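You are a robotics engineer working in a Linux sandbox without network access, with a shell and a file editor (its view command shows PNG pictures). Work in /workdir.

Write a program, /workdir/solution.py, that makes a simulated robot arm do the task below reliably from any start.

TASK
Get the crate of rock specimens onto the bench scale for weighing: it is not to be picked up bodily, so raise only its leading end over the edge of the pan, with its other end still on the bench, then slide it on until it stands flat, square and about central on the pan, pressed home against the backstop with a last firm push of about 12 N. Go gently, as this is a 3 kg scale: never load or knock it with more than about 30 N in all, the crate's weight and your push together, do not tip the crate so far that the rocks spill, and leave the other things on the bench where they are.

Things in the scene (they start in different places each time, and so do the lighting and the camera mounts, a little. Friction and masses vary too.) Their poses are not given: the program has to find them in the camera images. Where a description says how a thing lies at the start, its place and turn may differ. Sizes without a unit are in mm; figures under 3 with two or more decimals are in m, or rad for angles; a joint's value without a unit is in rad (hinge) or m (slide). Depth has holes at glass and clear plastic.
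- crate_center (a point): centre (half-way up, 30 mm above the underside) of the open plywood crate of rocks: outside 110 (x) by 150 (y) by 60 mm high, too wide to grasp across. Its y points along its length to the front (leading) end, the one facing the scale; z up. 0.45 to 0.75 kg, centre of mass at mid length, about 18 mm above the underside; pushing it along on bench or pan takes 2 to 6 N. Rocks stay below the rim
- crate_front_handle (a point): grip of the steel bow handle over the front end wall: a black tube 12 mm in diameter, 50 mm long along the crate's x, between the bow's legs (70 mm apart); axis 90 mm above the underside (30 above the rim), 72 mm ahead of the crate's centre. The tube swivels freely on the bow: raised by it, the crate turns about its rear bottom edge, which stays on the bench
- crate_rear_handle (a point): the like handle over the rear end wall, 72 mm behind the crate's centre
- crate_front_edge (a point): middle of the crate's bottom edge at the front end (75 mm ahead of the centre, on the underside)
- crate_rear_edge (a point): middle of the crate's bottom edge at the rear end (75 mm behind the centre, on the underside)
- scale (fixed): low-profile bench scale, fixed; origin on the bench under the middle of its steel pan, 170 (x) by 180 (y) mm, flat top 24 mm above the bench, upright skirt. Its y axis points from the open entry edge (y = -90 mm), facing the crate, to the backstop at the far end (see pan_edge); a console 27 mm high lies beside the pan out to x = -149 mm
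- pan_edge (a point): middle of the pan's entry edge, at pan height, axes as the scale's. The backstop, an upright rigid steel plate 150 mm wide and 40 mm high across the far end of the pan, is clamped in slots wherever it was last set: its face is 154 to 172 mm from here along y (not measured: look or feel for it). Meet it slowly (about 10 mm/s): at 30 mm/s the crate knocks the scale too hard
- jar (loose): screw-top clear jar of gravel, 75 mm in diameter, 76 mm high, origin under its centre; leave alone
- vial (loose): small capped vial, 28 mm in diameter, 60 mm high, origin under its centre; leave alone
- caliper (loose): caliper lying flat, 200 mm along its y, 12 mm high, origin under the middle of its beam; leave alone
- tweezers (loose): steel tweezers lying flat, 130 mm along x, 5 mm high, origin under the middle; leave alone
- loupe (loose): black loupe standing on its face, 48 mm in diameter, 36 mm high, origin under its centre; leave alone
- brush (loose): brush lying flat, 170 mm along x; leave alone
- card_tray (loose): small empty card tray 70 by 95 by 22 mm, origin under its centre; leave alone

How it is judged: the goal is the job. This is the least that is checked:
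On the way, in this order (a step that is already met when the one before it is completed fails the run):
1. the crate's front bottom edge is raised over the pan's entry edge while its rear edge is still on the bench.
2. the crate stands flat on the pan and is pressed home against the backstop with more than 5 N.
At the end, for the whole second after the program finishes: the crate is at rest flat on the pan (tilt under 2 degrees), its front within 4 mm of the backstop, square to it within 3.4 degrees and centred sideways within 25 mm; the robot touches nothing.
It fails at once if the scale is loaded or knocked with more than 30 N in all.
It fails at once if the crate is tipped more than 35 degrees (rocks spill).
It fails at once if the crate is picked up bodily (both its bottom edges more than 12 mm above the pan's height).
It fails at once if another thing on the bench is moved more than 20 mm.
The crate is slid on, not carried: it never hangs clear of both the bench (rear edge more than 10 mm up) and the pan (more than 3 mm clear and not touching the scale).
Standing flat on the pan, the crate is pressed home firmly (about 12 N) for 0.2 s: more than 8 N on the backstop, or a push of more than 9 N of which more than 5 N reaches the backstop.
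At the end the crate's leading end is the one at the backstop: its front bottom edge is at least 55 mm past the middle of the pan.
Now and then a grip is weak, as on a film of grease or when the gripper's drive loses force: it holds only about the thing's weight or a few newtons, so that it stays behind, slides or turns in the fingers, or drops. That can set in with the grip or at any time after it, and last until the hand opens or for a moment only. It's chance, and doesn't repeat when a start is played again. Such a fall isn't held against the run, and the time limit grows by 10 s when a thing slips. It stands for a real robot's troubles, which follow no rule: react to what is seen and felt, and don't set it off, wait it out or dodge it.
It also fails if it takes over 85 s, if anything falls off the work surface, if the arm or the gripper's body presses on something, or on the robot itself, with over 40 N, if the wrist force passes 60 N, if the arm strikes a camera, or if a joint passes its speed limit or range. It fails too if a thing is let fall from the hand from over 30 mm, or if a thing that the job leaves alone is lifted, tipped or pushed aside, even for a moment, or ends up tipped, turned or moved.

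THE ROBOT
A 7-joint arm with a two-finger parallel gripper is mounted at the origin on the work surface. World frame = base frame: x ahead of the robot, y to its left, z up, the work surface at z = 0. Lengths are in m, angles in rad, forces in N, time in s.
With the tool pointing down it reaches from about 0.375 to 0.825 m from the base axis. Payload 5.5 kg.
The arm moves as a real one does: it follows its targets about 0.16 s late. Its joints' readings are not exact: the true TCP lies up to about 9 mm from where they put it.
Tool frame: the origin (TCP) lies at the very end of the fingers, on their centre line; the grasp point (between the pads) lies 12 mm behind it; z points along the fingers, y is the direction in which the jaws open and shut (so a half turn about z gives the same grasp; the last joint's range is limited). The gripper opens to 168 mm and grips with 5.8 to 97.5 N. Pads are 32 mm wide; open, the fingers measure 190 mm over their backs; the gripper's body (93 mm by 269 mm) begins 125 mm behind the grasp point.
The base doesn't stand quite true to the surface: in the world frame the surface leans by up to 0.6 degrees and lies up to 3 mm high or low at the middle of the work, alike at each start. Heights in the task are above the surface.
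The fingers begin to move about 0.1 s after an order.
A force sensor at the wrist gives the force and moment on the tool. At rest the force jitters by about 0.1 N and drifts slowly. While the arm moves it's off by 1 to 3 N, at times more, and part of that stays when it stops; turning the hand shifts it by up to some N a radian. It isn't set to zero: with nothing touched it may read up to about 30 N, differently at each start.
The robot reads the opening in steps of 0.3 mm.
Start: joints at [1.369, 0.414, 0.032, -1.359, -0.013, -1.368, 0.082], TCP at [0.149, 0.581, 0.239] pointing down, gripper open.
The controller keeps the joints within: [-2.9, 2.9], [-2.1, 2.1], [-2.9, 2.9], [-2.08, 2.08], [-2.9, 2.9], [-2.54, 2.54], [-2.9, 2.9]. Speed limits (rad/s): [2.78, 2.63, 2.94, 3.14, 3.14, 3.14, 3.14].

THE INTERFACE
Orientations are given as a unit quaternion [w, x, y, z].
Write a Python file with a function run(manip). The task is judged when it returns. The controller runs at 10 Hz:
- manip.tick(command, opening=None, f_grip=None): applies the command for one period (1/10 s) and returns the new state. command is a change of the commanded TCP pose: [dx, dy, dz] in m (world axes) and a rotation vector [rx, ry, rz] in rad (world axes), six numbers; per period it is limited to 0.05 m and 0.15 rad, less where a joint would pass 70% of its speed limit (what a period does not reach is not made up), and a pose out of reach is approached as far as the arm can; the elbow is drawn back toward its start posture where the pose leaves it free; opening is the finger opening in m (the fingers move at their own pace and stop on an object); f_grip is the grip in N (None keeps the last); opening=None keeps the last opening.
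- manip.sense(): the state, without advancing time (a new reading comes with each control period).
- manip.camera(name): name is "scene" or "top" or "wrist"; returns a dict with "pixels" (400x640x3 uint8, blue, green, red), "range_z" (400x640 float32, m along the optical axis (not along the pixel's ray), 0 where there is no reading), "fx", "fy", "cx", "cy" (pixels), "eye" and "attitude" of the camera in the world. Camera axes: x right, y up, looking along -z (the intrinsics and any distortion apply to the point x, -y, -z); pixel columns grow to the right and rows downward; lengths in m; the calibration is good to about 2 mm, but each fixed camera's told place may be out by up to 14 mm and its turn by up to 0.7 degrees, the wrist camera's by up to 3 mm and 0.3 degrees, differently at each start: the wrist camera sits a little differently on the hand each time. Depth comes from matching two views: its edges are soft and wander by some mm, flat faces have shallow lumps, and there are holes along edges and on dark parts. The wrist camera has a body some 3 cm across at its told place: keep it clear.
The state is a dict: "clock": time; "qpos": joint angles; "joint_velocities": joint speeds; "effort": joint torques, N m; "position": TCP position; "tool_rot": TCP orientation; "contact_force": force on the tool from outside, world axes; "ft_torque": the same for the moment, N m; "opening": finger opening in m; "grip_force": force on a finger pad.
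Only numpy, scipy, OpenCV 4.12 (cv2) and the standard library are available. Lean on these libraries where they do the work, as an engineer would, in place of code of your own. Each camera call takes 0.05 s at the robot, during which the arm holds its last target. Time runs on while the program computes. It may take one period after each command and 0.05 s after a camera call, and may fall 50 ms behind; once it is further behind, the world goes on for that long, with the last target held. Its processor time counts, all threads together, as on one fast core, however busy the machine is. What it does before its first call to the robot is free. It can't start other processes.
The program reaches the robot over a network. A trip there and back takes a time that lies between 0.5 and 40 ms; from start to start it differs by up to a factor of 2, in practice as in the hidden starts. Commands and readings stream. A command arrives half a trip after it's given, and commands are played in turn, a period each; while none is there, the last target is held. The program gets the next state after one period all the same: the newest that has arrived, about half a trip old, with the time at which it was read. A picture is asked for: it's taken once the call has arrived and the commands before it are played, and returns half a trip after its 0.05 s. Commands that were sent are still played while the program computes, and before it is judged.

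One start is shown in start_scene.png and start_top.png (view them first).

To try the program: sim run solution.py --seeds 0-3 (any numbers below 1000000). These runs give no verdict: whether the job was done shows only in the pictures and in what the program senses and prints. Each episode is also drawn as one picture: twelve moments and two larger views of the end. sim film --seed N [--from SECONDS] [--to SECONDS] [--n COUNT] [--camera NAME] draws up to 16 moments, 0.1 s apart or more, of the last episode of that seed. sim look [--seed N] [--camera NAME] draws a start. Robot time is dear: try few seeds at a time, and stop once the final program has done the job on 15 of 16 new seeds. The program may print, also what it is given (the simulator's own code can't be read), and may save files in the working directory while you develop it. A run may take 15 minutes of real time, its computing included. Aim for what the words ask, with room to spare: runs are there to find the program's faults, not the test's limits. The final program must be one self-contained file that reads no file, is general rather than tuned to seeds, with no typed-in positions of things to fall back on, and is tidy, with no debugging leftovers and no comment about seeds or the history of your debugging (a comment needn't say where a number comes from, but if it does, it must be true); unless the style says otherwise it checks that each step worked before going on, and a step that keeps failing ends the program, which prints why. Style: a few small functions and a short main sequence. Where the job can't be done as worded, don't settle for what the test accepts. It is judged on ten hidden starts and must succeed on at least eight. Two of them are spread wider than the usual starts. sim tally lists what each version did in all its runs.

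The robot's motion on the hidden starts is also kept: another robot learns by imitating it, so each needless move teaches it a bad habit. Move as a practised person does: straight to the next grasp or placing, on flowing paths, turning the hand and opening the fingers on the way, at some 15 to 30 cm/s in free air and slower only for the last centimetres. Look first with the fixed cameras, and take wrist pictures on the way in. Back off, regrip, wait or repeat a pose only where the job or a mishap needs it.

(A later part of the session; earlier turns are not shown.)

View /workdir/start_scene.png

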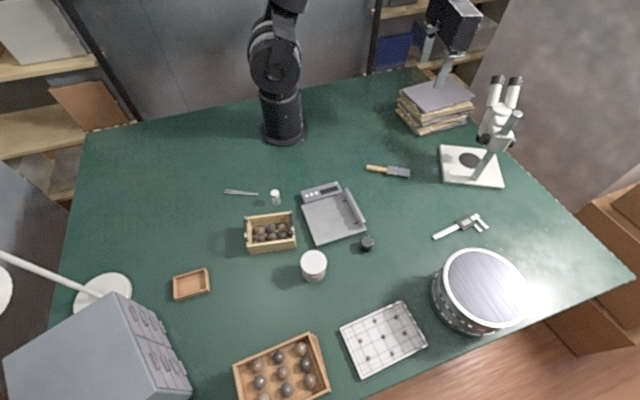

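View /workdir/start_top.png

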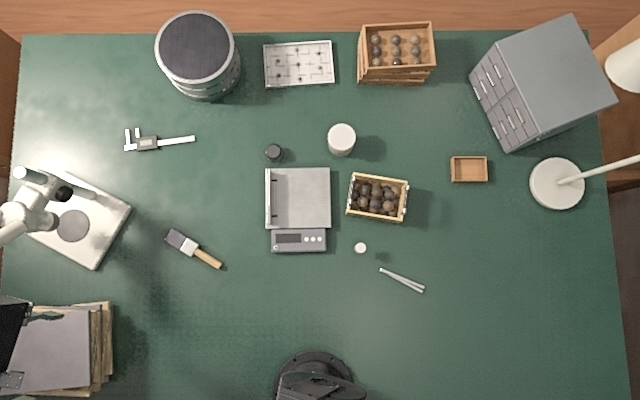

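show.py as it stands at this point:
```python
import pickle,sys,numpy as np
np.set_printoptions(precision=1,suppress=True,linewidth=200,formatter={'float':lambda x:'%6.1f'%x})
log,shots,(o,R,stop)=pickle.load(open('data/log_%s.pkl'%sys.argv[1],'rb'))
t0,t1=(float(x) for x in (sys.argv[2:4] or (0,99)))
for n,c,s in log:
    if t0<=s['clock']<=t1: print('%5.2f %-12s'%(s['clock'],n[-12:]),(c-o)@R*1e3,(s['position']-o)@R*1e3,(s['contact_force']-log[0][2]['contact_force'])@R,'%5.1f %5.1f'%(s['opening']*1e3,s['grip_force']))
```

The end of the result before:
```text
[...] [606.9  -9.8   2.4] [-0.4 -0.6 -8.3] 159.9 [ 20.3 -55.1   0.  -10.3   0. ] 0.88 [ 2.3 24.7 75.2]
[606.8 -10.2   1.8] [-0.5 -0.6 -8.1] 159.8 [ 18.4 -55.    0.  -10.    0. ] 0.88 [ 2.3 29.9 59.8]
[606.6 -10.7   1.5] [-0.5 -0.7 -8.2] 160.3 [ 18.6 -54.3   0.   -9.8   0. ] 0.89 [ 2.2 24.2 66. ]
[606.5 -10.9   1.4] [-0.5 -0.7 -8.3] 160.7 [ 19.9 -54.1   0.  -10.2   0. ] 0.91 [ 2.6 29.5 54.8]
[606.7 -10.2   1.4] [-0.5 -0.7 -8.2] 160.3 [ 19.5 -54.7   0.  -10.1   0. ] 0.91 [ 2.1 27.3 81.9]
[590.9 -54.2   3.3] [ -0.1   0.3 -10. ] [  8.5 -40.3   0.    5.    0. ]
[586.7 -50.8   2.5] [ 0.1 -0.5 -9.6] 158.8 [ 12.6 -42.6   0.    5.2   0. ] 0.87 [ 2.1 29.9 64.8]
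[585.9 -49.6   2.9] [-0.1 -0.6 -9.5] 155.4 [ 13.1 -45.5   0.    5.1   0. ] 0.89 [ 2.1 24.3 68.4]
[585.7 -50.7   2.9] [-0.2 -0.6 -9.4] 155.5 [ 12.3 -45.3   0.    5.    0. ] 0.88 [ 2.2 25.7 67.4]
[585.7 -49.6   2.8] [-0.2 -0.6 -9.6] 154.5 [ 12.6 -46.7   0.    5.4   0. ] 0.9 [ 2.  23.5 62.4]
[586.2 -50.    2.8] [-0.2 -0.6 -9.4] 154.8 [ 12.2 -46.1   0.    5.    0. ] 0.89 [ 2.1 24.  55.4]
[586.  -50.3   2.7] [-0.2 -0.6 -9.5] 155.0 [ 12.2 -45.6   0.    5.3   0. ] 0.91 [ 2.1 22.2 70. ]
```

```bash
cd /workdir; cat solution.py harness.py > dev.py; sim run dev.py --seeds 0; python3 show.py 315374 2.5 99
```

```text
seed 0: ran (25.07 s, 0.54 s of it while the program computed)
  peaks (forces smoothed over 0.04 s; joint_speed as a share of its limit): {'wrist_N': 12.58, 'joint_speed': 0.26}
  printed:
    [ 0.5909 -0.0542  0.0033] 0.163 [ 0.0085 -0.0403  0.      0.0873  0.    ]
    [ 0.5863 -0.05    0.0029] 0.15523145785634407 [ 0.0126 -0.0451  0.      0.0875  0.    ]
    True
    behind [-0.0004  0.137   0.024   0.0013  0.    ] 0.8785714285714286
    [ 0.0005  0.1549  0.024  -0.0063  0.    ]
    tag 315374
seed 0 drawn, picture: /workdir/pics/film_12_0.png
1 run
 2.50 approach     [-127.0  110.6  214.5] [-164.9  149.5  219.6] [   3.3   -2.1   -0.2]  45.1   0.0
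 2.60 approach     [-108.8   90.7  212.5] [-144.0  127.4  217.7] [   3.6   -3.0   -0.1]  45.1   0.0
 2.70 approach     [ -92.2   72.5  210.5] [-123.7  106.7  215.8] [   3.8   -1.8   -0.6]  45.1   0.0
 2.80 approach     [ -77.2   56.1  208.5] [-105.2   86.2  214.0] [   4.8   -2.3   -0.8]  45.1   0.0
 2.90 approach     [ -64.1   41.7  206.4] [ -88.9   65.9  212.4] [   4.8   -3.8    0.5]  45.1   0.0
 3.00 approach     [ -53.0   29.5  204.2] [ -74.4   49.2  210.4] [   4.2   -4.3    0.4]  45.1   0.0
 3.10 approach     [ -44.1   19.8  202.1] [ -61.9   35.3  208.2] [   4.9   -2.5    0.4]  45.1   0.0
 3.20 approach     [ -36.4   11.3  199.1] [ -51.4   23.4  206.1] [   4.2   -3.7    0.0]  45.1   0.0
 3.30 approach     [ -28.6    2.7  194.5] [ -42.6   13.6  203.6] [   4.5   -3.5   -0.1]  45.1   0.0
 3.48 approach     [ -21.0   -5.7  188.7] [ -31.1    1.2  197.5] [   4.2   -3.2    0.0]  45.1   0.0
 3.58 approach     [ -13.7  -13.8  182.1] [ -26.9   -1.7  194.0] [   3.9   -2.7    0.6]  45.1   0.0
 3.68 grasp        [  -6.9  -21.6  174.4] [ -21.1   -7.0  188.6] [   3.9   -2.8    0.7]  45.1   0.0
 3.78 grasp        [  -1.0  -28.9  164.6] [ -13.2  -14.5  181.0] [   4.5   -3.4    1.0]  45.1   0.0
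 3.88 grasp        [   3.9  -35.2  153.5] [  -6.3  -22.5  171.9] [   5.1   -3.6    0.3]  45.1   0.0
 3.98 grasp        [   7.7  -40.6  142.0] [   1.0  -29.3  162.7] [   4.1   -3.6    1.0]  45.1   0.0
 4.08 grasp        [  10.5  -44.6  130.7] [   6.9  -35.0  152.5] [   5.2   -3.9    0.7]  45.1   0.0
 4.18 grasp        [  12.2  -47.2  120.5] [   9.2  -40.2  140.7] [   4.6   -4.5   -0.0]  45.1   0.0
 4.28 grasp        [  12.8  -48.1  112.0] [  10.8  -44.1  129.4] [   4.4   -3.9   -0.1]  45.1   0.0
 4.38 grasp        [  12.9  -48.1  104.3] [  12.0  -46.4  119.6] [   3.7   -3.7   -0.2]  45.1   0.0
 4.48 grasp        [  12.9  -48.1   96.4] [  12.7  -47.2  111.3] [   4.2   -3.5    0.0]  45.1   0.0
 4.58 grasp        [  12.9  -48.1   89.0] [  13.1  -47.3  103.5] [   4.5   -3.7    0.1]  45.1   0.0
 4.68 grasp        [  12.8  -48.1   82.8] [  13.1  -47.3   95.8] [   4.3   -4.3    0.5]  45.1   0.0
 4.78 grasp        [  12.8  -48.1   78.6] [  12.9  -47.5   88.7] [   4.1   -3.9   -0.2]  45.1   0.0
 4.88 grasp        [  12.8  -48.1   77.0] [  12.7  -47.7   82.9] [   4.5   -3.8   -0.1]  45.1   0.0
 4.98 grasp        [  12.8  -48.1   77.0] [  12.6  -47.8   79.3] [   4.5   -3.8   -0.2]  45.1   0.0
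 5.08 grasp        [  12.8  -48.1   77.0] [  12.6  -47.9   77.6] [   4.4   -3.8    0.0]  37.5   0.0
 5.18 grasp        [  12.8  -48.1   77.0] [  12.3  -48.0   76.2] [   4.2   -4.2    0.1]  17.6   0.0
 5.28 grasp        [  12.8  -48.1   77.0] [  12.2  -48.0   75.7] [   2.8   -4.1    5.3]  11.2  40.0
 5.38 raise_front  [  12.8  -48.1   78.3] [  12.2  -48.0   75.8] [   4.6   -4.0   -4.0]  11.2  40.0
 5.48 raise_front  [  12.5  -48.2   81.7] [  12.3  -48.1   76.6] [   4.0   -4.7   -4.5]  11.2  40.0
 5.58 raise_front  [  12.2  -48.2   86.6] [  13.8  -48.1   79.0] [   3.6   -4.5   -4.3]  11.2  40.0
 5.68 raise_front  [  11.9  -48.2   92.4] [  13.0  -48.1   82.6] [   5.3   -4.3   -4.2]  11.2  40.0
 5.78 raise_front  [  11.5  -48.1   98.6] [  10.7  -48.1   87.2] [   4.3   -4.8   -4.7]  11.2  40.0
 5.88 raise_front  [  11.1  -48.1  104.4] [  10.5  -48.1   93.4] [   4.3   -5.0   -4.2]  11.2  40.0
 5.98 raise_front  [  10.8  -48.0  109.4] [  11.1  -47.9  100.0] [   4.6   -4.0   -4.0]  11.2  40.0
 6.08 raise_front  [  10.6  -47.9  112.8] [  11.2  -47.8  105.8] [   4.3   -3.8   -4.7]  11.2  40.0
 6.18 raise_front  [  10.5  -47.8  114.0] [  11.0  -47.7  110.3] [   4.4   -4.4   -4.1]  11.2  40.0
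 6.28 raise_front  [  10.2  -46.4  114.0] [  10.9  -47.5  113.1] [   4.2   -4.4   -4.5]  11.2  40.0
 6.38 raise_front  [   9.4  -42.7  114.0] [  10.9  -46.9  114.3] [   4.4   -4.8   -4.8]  11.2  40.0
 6.48 raise_front  [   8.2  -37.2  114.0] [  11.5  -45.5  115.1] [   4.1   -4.5   -4.8]  11.2  40.0
 6.58 raise_front  [   6.8  -30.4  114.0] [  11.1  -43.3  115.6] [   5.1   -5.5   -4.7]  11.2  40.0
 6.68 raise_front  [   5.2  -22.5  114.0] [   8.3  -37.6  115.2] [   5.2   -5.2   -4.7]  11.2  40.0
 6.78 raise_front  [   3.7  -14.1  114.0] [   5.3  -29.5  114.8] [   4.2   -5.2   -4.8]  11.2  40.0
 6.88 raise_front  [   2.2   -5.5  114.0] [   3.8  -20.5  114.8] [   4.9   -4.6   -4.1]  11.2  40.0
 6.98 raise_front  [   1.1    2.9  114.0] [   2.9  -11.7  114.8] [   4.4   -4.5   -4.7]  11.2  40.0
 7.08 raise_front  [   0.3   10.6  114.0] [   1.8   -3.1  114.7] [   4.5   -4.5   -4.6]  11.2  40.0
 7.18 raise_front  [  -0.0   17.3  114.0] [   0.8    5.0  114.7] [   4.1   -4.3   -4.5]  11.2  40.0
 7.28 slide_on     [  -0.0   23.3  113.2] [   0.3   12.4  114.6] [   4.4   -4.6   -4.7]  11.2  40.0
 7.38 slide_on     [  -0.0   29.3  112.4] [   0.2   18.8  114.3] [   4.4   -4.7   -4.6]  11.2  40.0
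 7.48 slide_on     [  -0.0   35.3  111.6] [   0.3   24.8  114.0] [   4.4   -4.6   -4.6]  11.2  40.0
 7.58 slide_on     [  -0.0   41.3  110.8] [   0.4   30.7  113.8] [   4.8   -4.7   -5.0]  11.2  40.0
 7.68 slide_on     [  -0.0   47.3  110.0] [   0.5   36.7  113.5] [   3.3   -6.1   -0.9]  11.2  40.0
 7.78 slide_on     [  -0.0   53.3  109.8] [   0.4   42.4  113.0] [   4.8   -5.9   -2.9]  11.2  40.0
 7.88 slide_on     [  -0.0   59.3  109.1] [  -0.3   48.4  111.5] [   5.0   -6.1   -2.2]  11.2  40.0
 7.98 slide_on     [  -0.0   65.3  108.6] [  -1.4   54.3  109.8] [   4.6   -6.4   -2.5]  11.2  40.0
 8.08 slide_on     [  -0.0   71.3  108.0] [  -1.7   60.3  108.7] [   4.0   -5.8   -2.7]  11.2  40.0
 8.18 slide_on     [  -0.0   77.3  107.3] [  -1.0   66.6  108.4] [   4.1   -5.8   -2.6]  11.2  40.0
 8.28 slide_on     [  -0.0   83.3  106.7] [  -0.5   72.7  108.1] [   4.5   -5.7   -2.7]  11.2  40.0
 8.38 slide_on     [  -0.0   89.3  106.1] [  -0.3   78.8  107.6] [   4.0   -5.8   -2.5]  11.2  40.0
 8.48 slide_on     [  -0.0   95.3  105.5] [  -0.2   84.9  107.0] [   4.4   -5.8   -2.6]  11.2  40.0
 8.58 slide_on     [  -0.0  101.3  104.8] [   0.1   90.9  106.4] [   4.3   -5.6   -3.5]  11.2  40.0
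 8.68 slide_on     [  -0.0  107.3  104.0] [   0.2   97.0  105.8] [   4.3   -5.7   -3.5]  11.2  40.0
 8.78 slide_on     [  -0.0  113.3  103.2] [   0.3  103.0  105.1] [   4.9   -5.3   -3.2]  11.2  40.0
 8.88 slide_on     [  -0.0  119.3  102.8] [   0.3  109.0  104.4] [   4.2   -5.3   -3.7]  11.2  40.0
 8.98 slide_on     [  -0.0  123.8  102.4] [   0.5  115.0  103.7] [   4.1   -5.4   -3.1]  11.2  40.0
 9.08 slide_on     [  -0.0  127.1  102.0] [   0.7  120.6  103.2] [   3.8   -5.3   -3.2]  11.2  40.0
 9.18 slide_on     [  -0.0  129.7  101.6] [   0.9  125.0  102.8] [   4.3   -5.0   -3.3]  11.2  40.0
 9.28 slide_on     [  -0.0  131.6  101.2] [   1.0  128.1  102.4] [   4.4   -5.0   -3.4]  11.2  40.0
 9.38 slide_on     [  -0.0  133.0  100.8] [   1.0  130.4  102.1] [   4.5   -4.9   -3.8]  11.2  40.0
 9.48 slide_on     [  -0.0  134.0  100.4] [   0.9  132.1  101.7] [   4.6   -5.1   -3.8]  11.2  40.0
 9.58 slide_on     [  -0.0  134.8  100.0] [   0.8  133.5  101.3] [   4.4   -5.1   -3.7]  11.2  40.0
 9.68 slide_on     [  -0.0  135.4   99.6] [   0.6  134.4  100.9] [   4.6   -5.3   -3.6]  11.2  40.0
 9.78 slide_on     [  -0.0  135.9   99.2] [   0.4  135.2  100.5] [   4.6   -5.3   -3.7]  11.2  40.0
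 9.88 slide_on     [  -0.0  136.2   98.8] [   0.2  135.7  100.2] [   4.7   -5.2   -3.6]  11.2  40.0
 9.98 slide_on     [  -0.0  136.5   98.4] [   0.1  136.1   99.9] [   4.6   -5.2   -3.6]  11.2  40.0
10.08 slide_on     [  -0.0  136.7   98.0] [  -0.0  136.5   99.6] [   4.6   -4.9   -3.5]  11.2  40.0
10.18 slide_on     [  -0.0  136.8   97.6] [   0.0  136.7   99.6] [   3.9   -6.4    3.4]  11.2  40.0
10.28 go_behind    [  -0.0  136.8   97.6] [   0.1  136.8   99.5] [   4.4   -7.5    6.0]  11.2  40.0
10.38 go_behind    [  -0.0  136.8   97.6] [   0.0  137.4   99.4] [   4.0   -4.6    0.4]  18.8   0.0
10.48 go_behind    [  -0.0  136.8   97.6] [   0.5  138.4   99.1] [   4.5   -3.8    0.1]  28.6   0.0
10.58 go_behind    [   0.0  136.6  100.6] [   0.3  138.8   98.9] [   4.2   -4.1    0.3]  30.0   0.0
10.68 go_behind    [   0.0  135.9  107.9] [   0.2  138.9   98.7] [   4.6   -4.2    0.4]  30.0   0.0
10.78 go_behind    [   0.0  134.9  117.5] [  -1.7  137.9   99.7] [   3.8   -4.3   -1.1]  30.0   0.0
10.88 go_behind    [   0.0  133.5  127.3] [  -2.9  136.2  106.8] [   4.0   -4.2   -0.5]  30.0   0.0
10.98 go_behind    [  -0.0  131.8  135.0] [  -0.8  135.1  118.4] [   4.7   -4.3    0.1]  30.0   0.0
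11.08 go_behind    [  -0.0  126.1  141.4] [   0.6  133.7  129.1] [   4.4   -3.9    0.1]  30.0   0.0
11.18 go_behind    [  -0.0  114.3  148.1] [   1.0  129.7  137.0] [   4.4   -3.3    0.1]  30.0   0.0
11.28 go_behind    [  -0.0   98.9  154.1] [   0.8  123.3  143.5] [   3.5   -2.5   -0.3]  30.0   0.0
11.38 go_behind    [  -0.0   82.2  158.4] [   2.8  111.7  151.1] [   4.6   -3.1    0.6]  30.0   0.0
11.48 go_behind    [  -0.0   66.8  160.0] [   3.3   95.9  157.1] [   4.3   -3.7   -0.1]  30.0   0.0
11.68 go_behind    [  -0.0   50.6  158.1] [   4.1   67.0  162.8] [   4.6   -6.1    1.1]  30.0   0.0
11.78 go_behind    [  -0.0   32.5  155.2] [   3.4   59.9  162.3] [   4.4   -2.4    0.8]  22.7   0.0
11.88 go_behind    [  -0.1   12.2  150.8] [   3.0   47.2  160.3] [   4.5   -3.1   -0.1]   4.8   0.0
11.97 go_behind    [  -0.1   -7.9  145.3] [   3.4   28.6  159.0] [   4.7   -3.8    0.7]   0.6   0.0
12.07 go_behind    [  -0.2  -25.2  138.9] [   3.7    7.6  155.7] [   4.9   -3.7    1.1]   0.6   0.0
12.18 go_behind    [  -0.3  -37.4  132.0] [   1.7  -12.6  148.8] [   4.4   -4.7   -0.2]   0.6   0.0
12.28 go_behind    [  -0.4  -42.0  125.0] [   0.5  -29.6  141.1] [   3.9   -4.6    0.3]   0.6   0.0
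12.38 go_behind    [  -0.4  -41.6  116.3] [   0.4  -41.0  133.7] [   3.6   -5.6   -0.6]   0.6   0.0
12.47 go_behind    [  -0.5  -40.5  104.8] [   0.4  -44.3  127.1] [   3.8   -5.1    1.6]   0.6   0.0
12.57 go_behind    [  -0.5  -38.9   91.8] [   1.6  -42.2  117.3] [   4.8   -2.9    1.1]   0.6   0.0
12.68 go_behind    [  -0.5  -37.0   78.5] [   0.5  -39.4  104.4] [   4.0   -4.1    0.6]   0.6   0.0
12.78 go_behind    [  -0.4  -35.2   66.1] [  -0.2  -37.4   90.4] [   4.4   -3.7   -0.1]   0.6   0.0
12.88 go_behind    [  -0.4  -33.6   55.7] [  -0.5  -35.6   76.9] [   4.1   -3.9    0.2]   0.6   0.0
12.97 go_behind    [  -0.4  -32.5   48.6] [  -0.8  -33.8   64.8] [   5.0   -4.2    0.2]   0.6   0.0
13.07 go_behind    [  -0.4  -32.0   46.0] [  -0.9  -32.2   55.3] [   4.8   -3.6   -0.2]   0.6   0.0
13.18 press_home   [  -0.4  -32.0   46.0] [  -1.0  -31.0   49.5] [   4.3   -3.6   -0.1]   0.6   0.0
13.28 press_home   [  -0.4  -32.0   46.0] [  -0.6  -30.7   47.4] [   4.2   -4.1   -0.2]   0.6   0.0
13.38 press_home   [  -0.4  -31.6   46.0] [  -0.0  -30.8   47.0] [   4.2   -4.1    0.4]   0.6   0.0
13.47 press_home   [  -0.4  -31.2   46.0] [   0.1  -30.6   46.7] [   3.9   -4.1    0.5]   0.6   0.0
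13.57 press_home   [  -0.4  -30.8   46.0] [  -0.2  -30.5   46.3] [   4.2   -4.1    0.4]   0.6   0.0
13.68 press_home   [  -0.4  -30.4   46.0] [  -0.5  -30.3   45.9] [   4.3   -4.1    0.5]   0.6   0.0
13.78 press_home   [  -0.4  -30.0   46.0] [  -0.7  -30.1   45.5] [   4.5   -4.0    0.5]   0.6   0.0
13.88 press_home   [  -0.4  -29.6   46.0] [  -0.9  -29.7   45.2] [   4.3   -3.8    0.5]   0.6   0.0
13.97 press_home   [  -0.4  -29.2   46.0] [  -0.8  -29.4   45.5] [   3.9   -3.9    0.9]   0.6   0.0
14.07 press_home   [  -0.4  -28.8   46.0] [  -0.5  -29.1   46.0] [   4.3   -3.8    0.5]   0.6   0.0
14.18 press_home   [  -0.4  -28.4   46.0] [  -0.3  -28.8   46.4] [   4.2   -3.8    0.5]   0.6   0.0
14.28 press_home   [  -0.4  -28.0   46.0] [  -0.3  -28.4   46.5] [   4.3   -4.0    0.5]   0.6   0.0
14.38 press_home   [  -0.4  -27.6   46.0] [  -0.3  -28.1   46.5] [   4.3   -4.1    0.5]   0.6   0.0
14.47 press_home   [  -0.4  -27.2   46.0] [  -0.3  -27.7   46.5] [   4.4   -4.1    0.4]   0.6   0.0
14.57 press_home   [  -0.4  -26.8   46.0] [  -0.3  -27.3   46.5] [   4.3   -4.2    0.5]   0.6   0.0
14.68 press_home   [  -0.4  -26.4   46.0] [  -0.3  -26.9   46.5] [   4.4   -4.0    0.1]   0.6   0.0
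14.78 press_home   [  -0.4  -26.0   46.0] [  -0.3  -26.5   46.5] [   4.5   -4.0    0.3]   0.6   0.0
14.88 press_home   [  -0.4  -25.6   46.0] [  -0.3  -26.1   46.5] [   4.5   -4.2    0.3]   0.6   0.0
14.97 press_home   [  -0.4  -25.2   46.0] [  -0.3  -25.7   46.5] [   4.4   -4.0    0.3]   0.6   0.0
15.07 press_home   [  -0.4  -24.8   46.0] [  -0.3  -25.3   46.5] [   4.3   -4.1    0.5]   0.6   0.0
15.18 press_home   [  -0.4  -24.4   46.0] [  -0.3  -24.9   46.5] [   4.2   -4.1    0.5]   0.6   0.0
15.28 press_home   [  -0.4  -24.0   46.0] [  -0.3  -24.5   46.5] [   4.4   -4.2    0.4]   0.6   0.0
15.38 press_home   [  -0.4  -23.6   46.0] [  -0.3  -24.1   46.5] [   4.4   -4.3    0.4]   0.6   0.0
15.47 press_home   [  -0.4  -23.2   46.0] [  -0.3  -23.8   46.5] [   4.1   -5.6    0.6]   0.6   0.7
15.57 press_home   [  -0.4  -22.8   46.0] [  -0.3  -23.7   46.5] [   4.2   -6.5    0.9]   0.6   1.0
15.68 press_home   [  -0.4  -22.4   46.0] [  -0.2  -23.2   46.5] [   4.7   -6.0    0.3]   0.6   1.0
15.78 press_home   [  -0.4  -22.0   46.0] [  -0.3  -22.7   46.5] [   4.5   -5.8    0.3]   0.6   1.0
15.88 press_home   [  -0.4  -21.6   46.0] [  -0.3  -22.3   46.5] [   4.4   -5.9    0.6]   0.6   1.0
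15.97 press_home   [  -0.4  -21.2   46.0] [  -0.3  -22.0   46.5] [   4.3   -5.6    0.4]   0.6   1.0
16.07 press_home   [  -0.4  -20.8   46.0] [  -0.3  -21.7   46.5] [   4.4   -5.8    0.6]   0.6   1.0
16.18 press_home   [  -0.4  -20.4   46.0] [  -0.3  -21.4   46.5] [   4.3   -5.8    0.5]   0.6   1.0
16.27 press_home   [  -0.4  -20.0   46.0] [  -0.3  -21.1   46.5] [   4.3   -5.9    0.5]   0.6   1.0
16.38 press_home   [  -0.4  -19.6   46.0] [  -0.3  -20.8   46.5] [   4.0   -6.1    0.4]   0.6   1.0
16.48 press_home   [  -0.4  -19.2   46.0] [  -0.3  -20.6   46.5] [   4.3   -5.8    0.5]   0.6   1.0
16.57 press_home   [  -0.4  -18.8   46.0] [  -0.3  -20.3   46.5] [   4.3   -5.9    0.3]   0.6   0.9
16.68 press_home   [  -0.4  -18.4   46.0] [  -0.3  -20.1   46.5] [   4.2   -5.8    0.4]   0.6   0.9
16.77 press_home   [  -0.4  -18.0   46.0] [  -0.3  -19.7   46.5] [   4.2   -6.0    0.3]   0.6   1.0
16.88 press_home   [  -0.4  -17.6   46.0] [  -0.3  -18.8   46.5] [   4.6   -5.9    0.4]   0.6   0.9
16.98 press_home   [  -0.4  -17.2   46.0] [  -0.3  -18.0   46.5] [   4.3   -6.1    0.2]   0.6   0.9
17.07 press_home   [  -0.4  -16.8   46.0] [  -0.3  -17.4   46.5] [   4.5   -5.8    0.5]   0.6   0.9
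17.18 press_home   [  -0.4  -16.4   46.0] [  -0.3  -16.9   46.5] [   4.4   -5.9    0.4]   0.6   0.9
17.27 press_home   [  -0.4  -16.0   46.0] [  -0.3  -16.5   46.5] [   4.5   -6.0    0.3]   0.6   0.9
17.38 press_home   [  -0.4  -15.6   46.0] [  -0.3  -16.1   46.5] [   4.5   -6.2    0.1]   0.6   0.9
17.48 press_home   [  -0.4  -15.2   46.0] [  -0.3  -15.7   46.5] [   4.4   -6.2    0.1]   0.6   0.9
17.57 press_home   [  -0.4  -14.8   46.0] [  -0.3  -15.3   46.5] [   4.2   -6.3   -0.2]   0.6   0.9
17.68 press_home   [  -0.4  -14.4   46.0] [  -0.3  -14.9   46.5] [   4.1   -6.2   -0.2]   0.6   0.9
17.77 press_home   [  -0.4  -14.0   46.0] [  -0.3  -14.5   46.5] [   4.1   -5.9   -0.0]   0.6   0.9
17.88 press_home   [  -0.4  -13.6   46.0] [  -0.3  -14.1   46.5] [   4.2   -5.8   -0.1]   0.6   0.9
17.98 press_home   [  -0.4  -13.2   46.0] [  -0.3  -13.7   46.5] [   4.2   -5.8    0.4]   0.6   0.9
18.07 press_home   [  -0.4  -12.8   46.0] [  -0.3  -13.3   46.5] [   4.5   -5.7    0.3]   0.6   0.9
18.18 press_home   [  -0.4  -12.4   46.0] [  -0.3  -12.9   46.5] [   4.6   -5.8    0.1]   0.6   0.9
18.27 press_home   [  -0.4  -12.0   46.0] [  -0.3  -12.5   46.5] [   4.4   -6.0    0.1]   0.6   0.9
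18.38 press_home   [  -0.4  -11.6   46.0] [  -0.3  -12.1   46.5] [   4.4   -6.0    0.3]   0.6   0.9
18.48 press_home   [  -0.4  -11.2   46.0] [  -0.3  -11.7   46.5] [   4.6   -6.1    0.2]   0.6   0.9
18.57 press_home   [  -0.4  -10.8   46.0] [  -0.3  -11.3   46.5] [   4.4   -6.0    0.5]   0.6   0.9
18.68 press_home   [  -0.4  -10.4   46.0] [  -0.3  -10.9   46.5] [   4.5   -5.9    0.3]   0.6   0.9
18.77 press_home   [  -0.4  -10.0   46.0] [  -0.3  -10.5   46.5] [   4.3   -5.9    0.1]   0.6   0.9
18.88 press_home   [  -0.4   -9.6   46.0] [  -0.3  -10.1   46.5] [   4.4   -6.0    0.1]   0.6   0.9
18.98 press_home   [  -0.4   -9.2   46.0] [  -0.3   -9.7   46.5] [   4.4   -6.2    0.0]   0.6   0.9
19.07 press_home   [  -0.4   -8.8   46.0] [  -0.3   -9.3   46.5] [   4.6   -6.3    0.1]   0.6   0.9
19.18 press_home   [  -0.4   -8.4   46.0] [  -0.3   -8.9   46.5] [   4.4   -5.7    0.1]   0.6   0.9
19.27 press_home   [  -0.4   -8.0   46.0] [  -0.3   -8.5   46.5] [   4.4   -5.8    0.1]   0.6   0.9
19.38 press_home   [  -0.4   -7.6   46.0] [  -0.3   -8.1   46.5] [   4.2   -6.0   -0.1]   0.6   0.9
19.48 press_home   [  -0.4   -7.2   46.0] [  -0.3   -7.7   46.5] [   4.3   -5.9   -0.0]   0.6   0.9
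19.57 press_home   [  -0.4   -6.8   46.0] [  -0.3   -7.3   46.5] [   4.6   -5.7    0.3]   0.6   0.9
19.68 press_home   [  -0.4   -6.4   46.0] [  -0.3   -6.9   46.5] [   4.4   -5.7    0.4]   0.6   0.9
19.77 press_home   [  -0.4   -6.0   46.0] [  -0.3   -6.5   46.5] [   4.4   -5.8    0.5]   0.6   0.9
19.88 press_home   [  -0.4   -5.6   46.0] [  -0.3   -6.2   46.5] [   4.2   -6.0    0.4]   0.6   0.9
19.98 press_home   [  -0.4   -5.2   46.0] [  -0.3   -5.8   46.5] [   4.4   -6.0    0.6]   0.6   1.0
20.07 press_home   [  -0.4   -4.8   46.0] [  -0.3   -5.4   46.5] [   4.5   -5.7    0.6]   0.6   1.0
20.18 press_home   [  -0.4   -4.4   46.0] [  -0.3   -5.0   46.5] [   4.6   -5.8    0.9]   0.6   1.0
20.27 press_home   [  -0.4   -4.0   46.0] [  -0.3   -4.7   46.5] [   4.2   -7.7    0.8]   0.6   1.8
20.38 press_home   [  -0.4   -3.6   46.0] [  -0.4   -4.5   46.5] [   3.0  -11.1    1.6]   0.6   3.5
20.48 press_home   [  -0.4   -3.5   46.0] [  -0.4   -4.4   46.5] [   2.6  -13.1    2.4]   0.6   4.6
20.57 press_home   [  -0.4   -3.5   46.0] [  -0.4   -4.4   46.5] [   2.5  -13.9    2.5]   0.6   4.9
20.68 press_home   [  -0.4   -3.4   46.0] [  -0.4   -4.4   46.5] [   2.4  -14.3    2.5]   0.6   5.2
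20.77 press_home   [  -0.4   -3.4   46.0] [  -0.4   -4.3   46.5] [   2.2  -14.6    2.7]   0.6   5.3
20.88 press_home   [  -0.4   -3.3   46.0] [  -0.4   -4.3   46.5] [   2.2  -14.9    2.8]   0.6   5.4
20.98 press_home   [  -0.4   -3.3   46.0] [  -0.4   -4.3   46.5] [   2.2  -15.2    2.7]   0.6   5.6
21.07 press_home   [  -0.4   -3.3   46.0] [  -0.4   -4.3   46.5] [   2.3  -15.4    2.6]   0.6   5.7
21.18 press_home   [  -0.4   -3.2   46.0] [  -0.5   -4.3   46.5] [   2.1  -15.7    2.9]   0.6   5.8
21.27 press_home   [  -0.4   -3.2   46.0] [  -0.5   -4.3   46.5] [   2.2  -15.8    2.7]   0.6   6.0
21.38 press_home   [  -0.4   -3.2   46.0] [  -0.5   -4.3   46.5] [   2.1  -16.0    2.8]   0.6   6.0
21.48 press_home   [  -0.4   -3.2   46.0] [  -0.5   -4.3   46.5] [   2.3  -15.3    2.8]   0.6   5.7
21.57 press_home   [  -0.4   -3.2   46.0] [  -0.5   -4.3   46.5] [   2.5  -15.5    2.7]   0.6   5.8
21.68 press_home   [  -0.4   -3.1   46.0] [  -0.5   -4.3   46.5] [   2.5  -15.7    2.4]   0.6   5.9
21.77 press_home   [  -0.4   -3.1   46.0] [  -0.5   -4.3   46.5] [   2.5  -15.8    2.5]   0.6   5.9
21.88 press_home   [  -0.4   -3.1   46.0] [  -0.5   -4.3   46.5] [   2.3  -16.0    2.4]   0.6   6.0
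21.98              [  -0.4   -4.5   46.2] [  -0.5   -4.3   46.5] [   2.3  -16.0    2.6]   0.6   6.0
22.07              [  -0.3   -7.9   46.9] [  -0.5   -4.3   46.5] [   2.3  -16.0    2.5]   0.6   6.0
22.18              [  -0.3  -12.1   48.0] [  -0.5   -4.4   46.5] [   2.9  -12.0    2.4]   0.6   4.2
22.27              [  -0.3  -15.9   49.4] [  -0.7   -5.7   46.6] [   4.3   -3.4   -0.1]   0.6   0.0
22.38              [  -0.4  -18.1   51.0] [  -1.3   -8.8   47.8] [   4.1   -3.0    0.4]   0.6   0.0
22.48              [  -0.5  -19.1   57.3] [  -0.5  -12.8   49.6] [   4.6   -4.3   -0.0]   0.6   0.0
22.57              [  -0.5  -20.1   70.9] [  -0.8  -15.4   52.9] [   4.4   -2.2   -0.4]   0.6   0.0
22.68              [  -0.6  -20.9   89.4] [  -1.2  -19.4   61.1] [   4.1   -4.8   -1.4]   0.6   0.0
22.77              [  -0.5  -21.7  110.3] [  -1.0  -22.3   75.9] [   4.3   -5.1   -0.9]   0.6   0.0
22.88              [  -0.5  -22.3  130.9] [  -0.3  -22.6   95.1] [   4.9   -3.1   -0.3]   0.6   0.0
22.98              [  -0.4  -22.7  148.7] [   0.3  -22.3  115.8] [   3.3   -3.9   -0.0]   0.6   0.0
23.07              [  -0.4  -23.0  161.3] [   0.8  -22.2  135.6] [   3.8   -4.3    1.7]   0.6   0.0
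23.18              [  -0.4  -23.1  166.0] [   1.3  -22.0  152.2] [   3.3   -3.5    1.2]   0.6   0.0
```

View /workdir/pics/film_12_0.png

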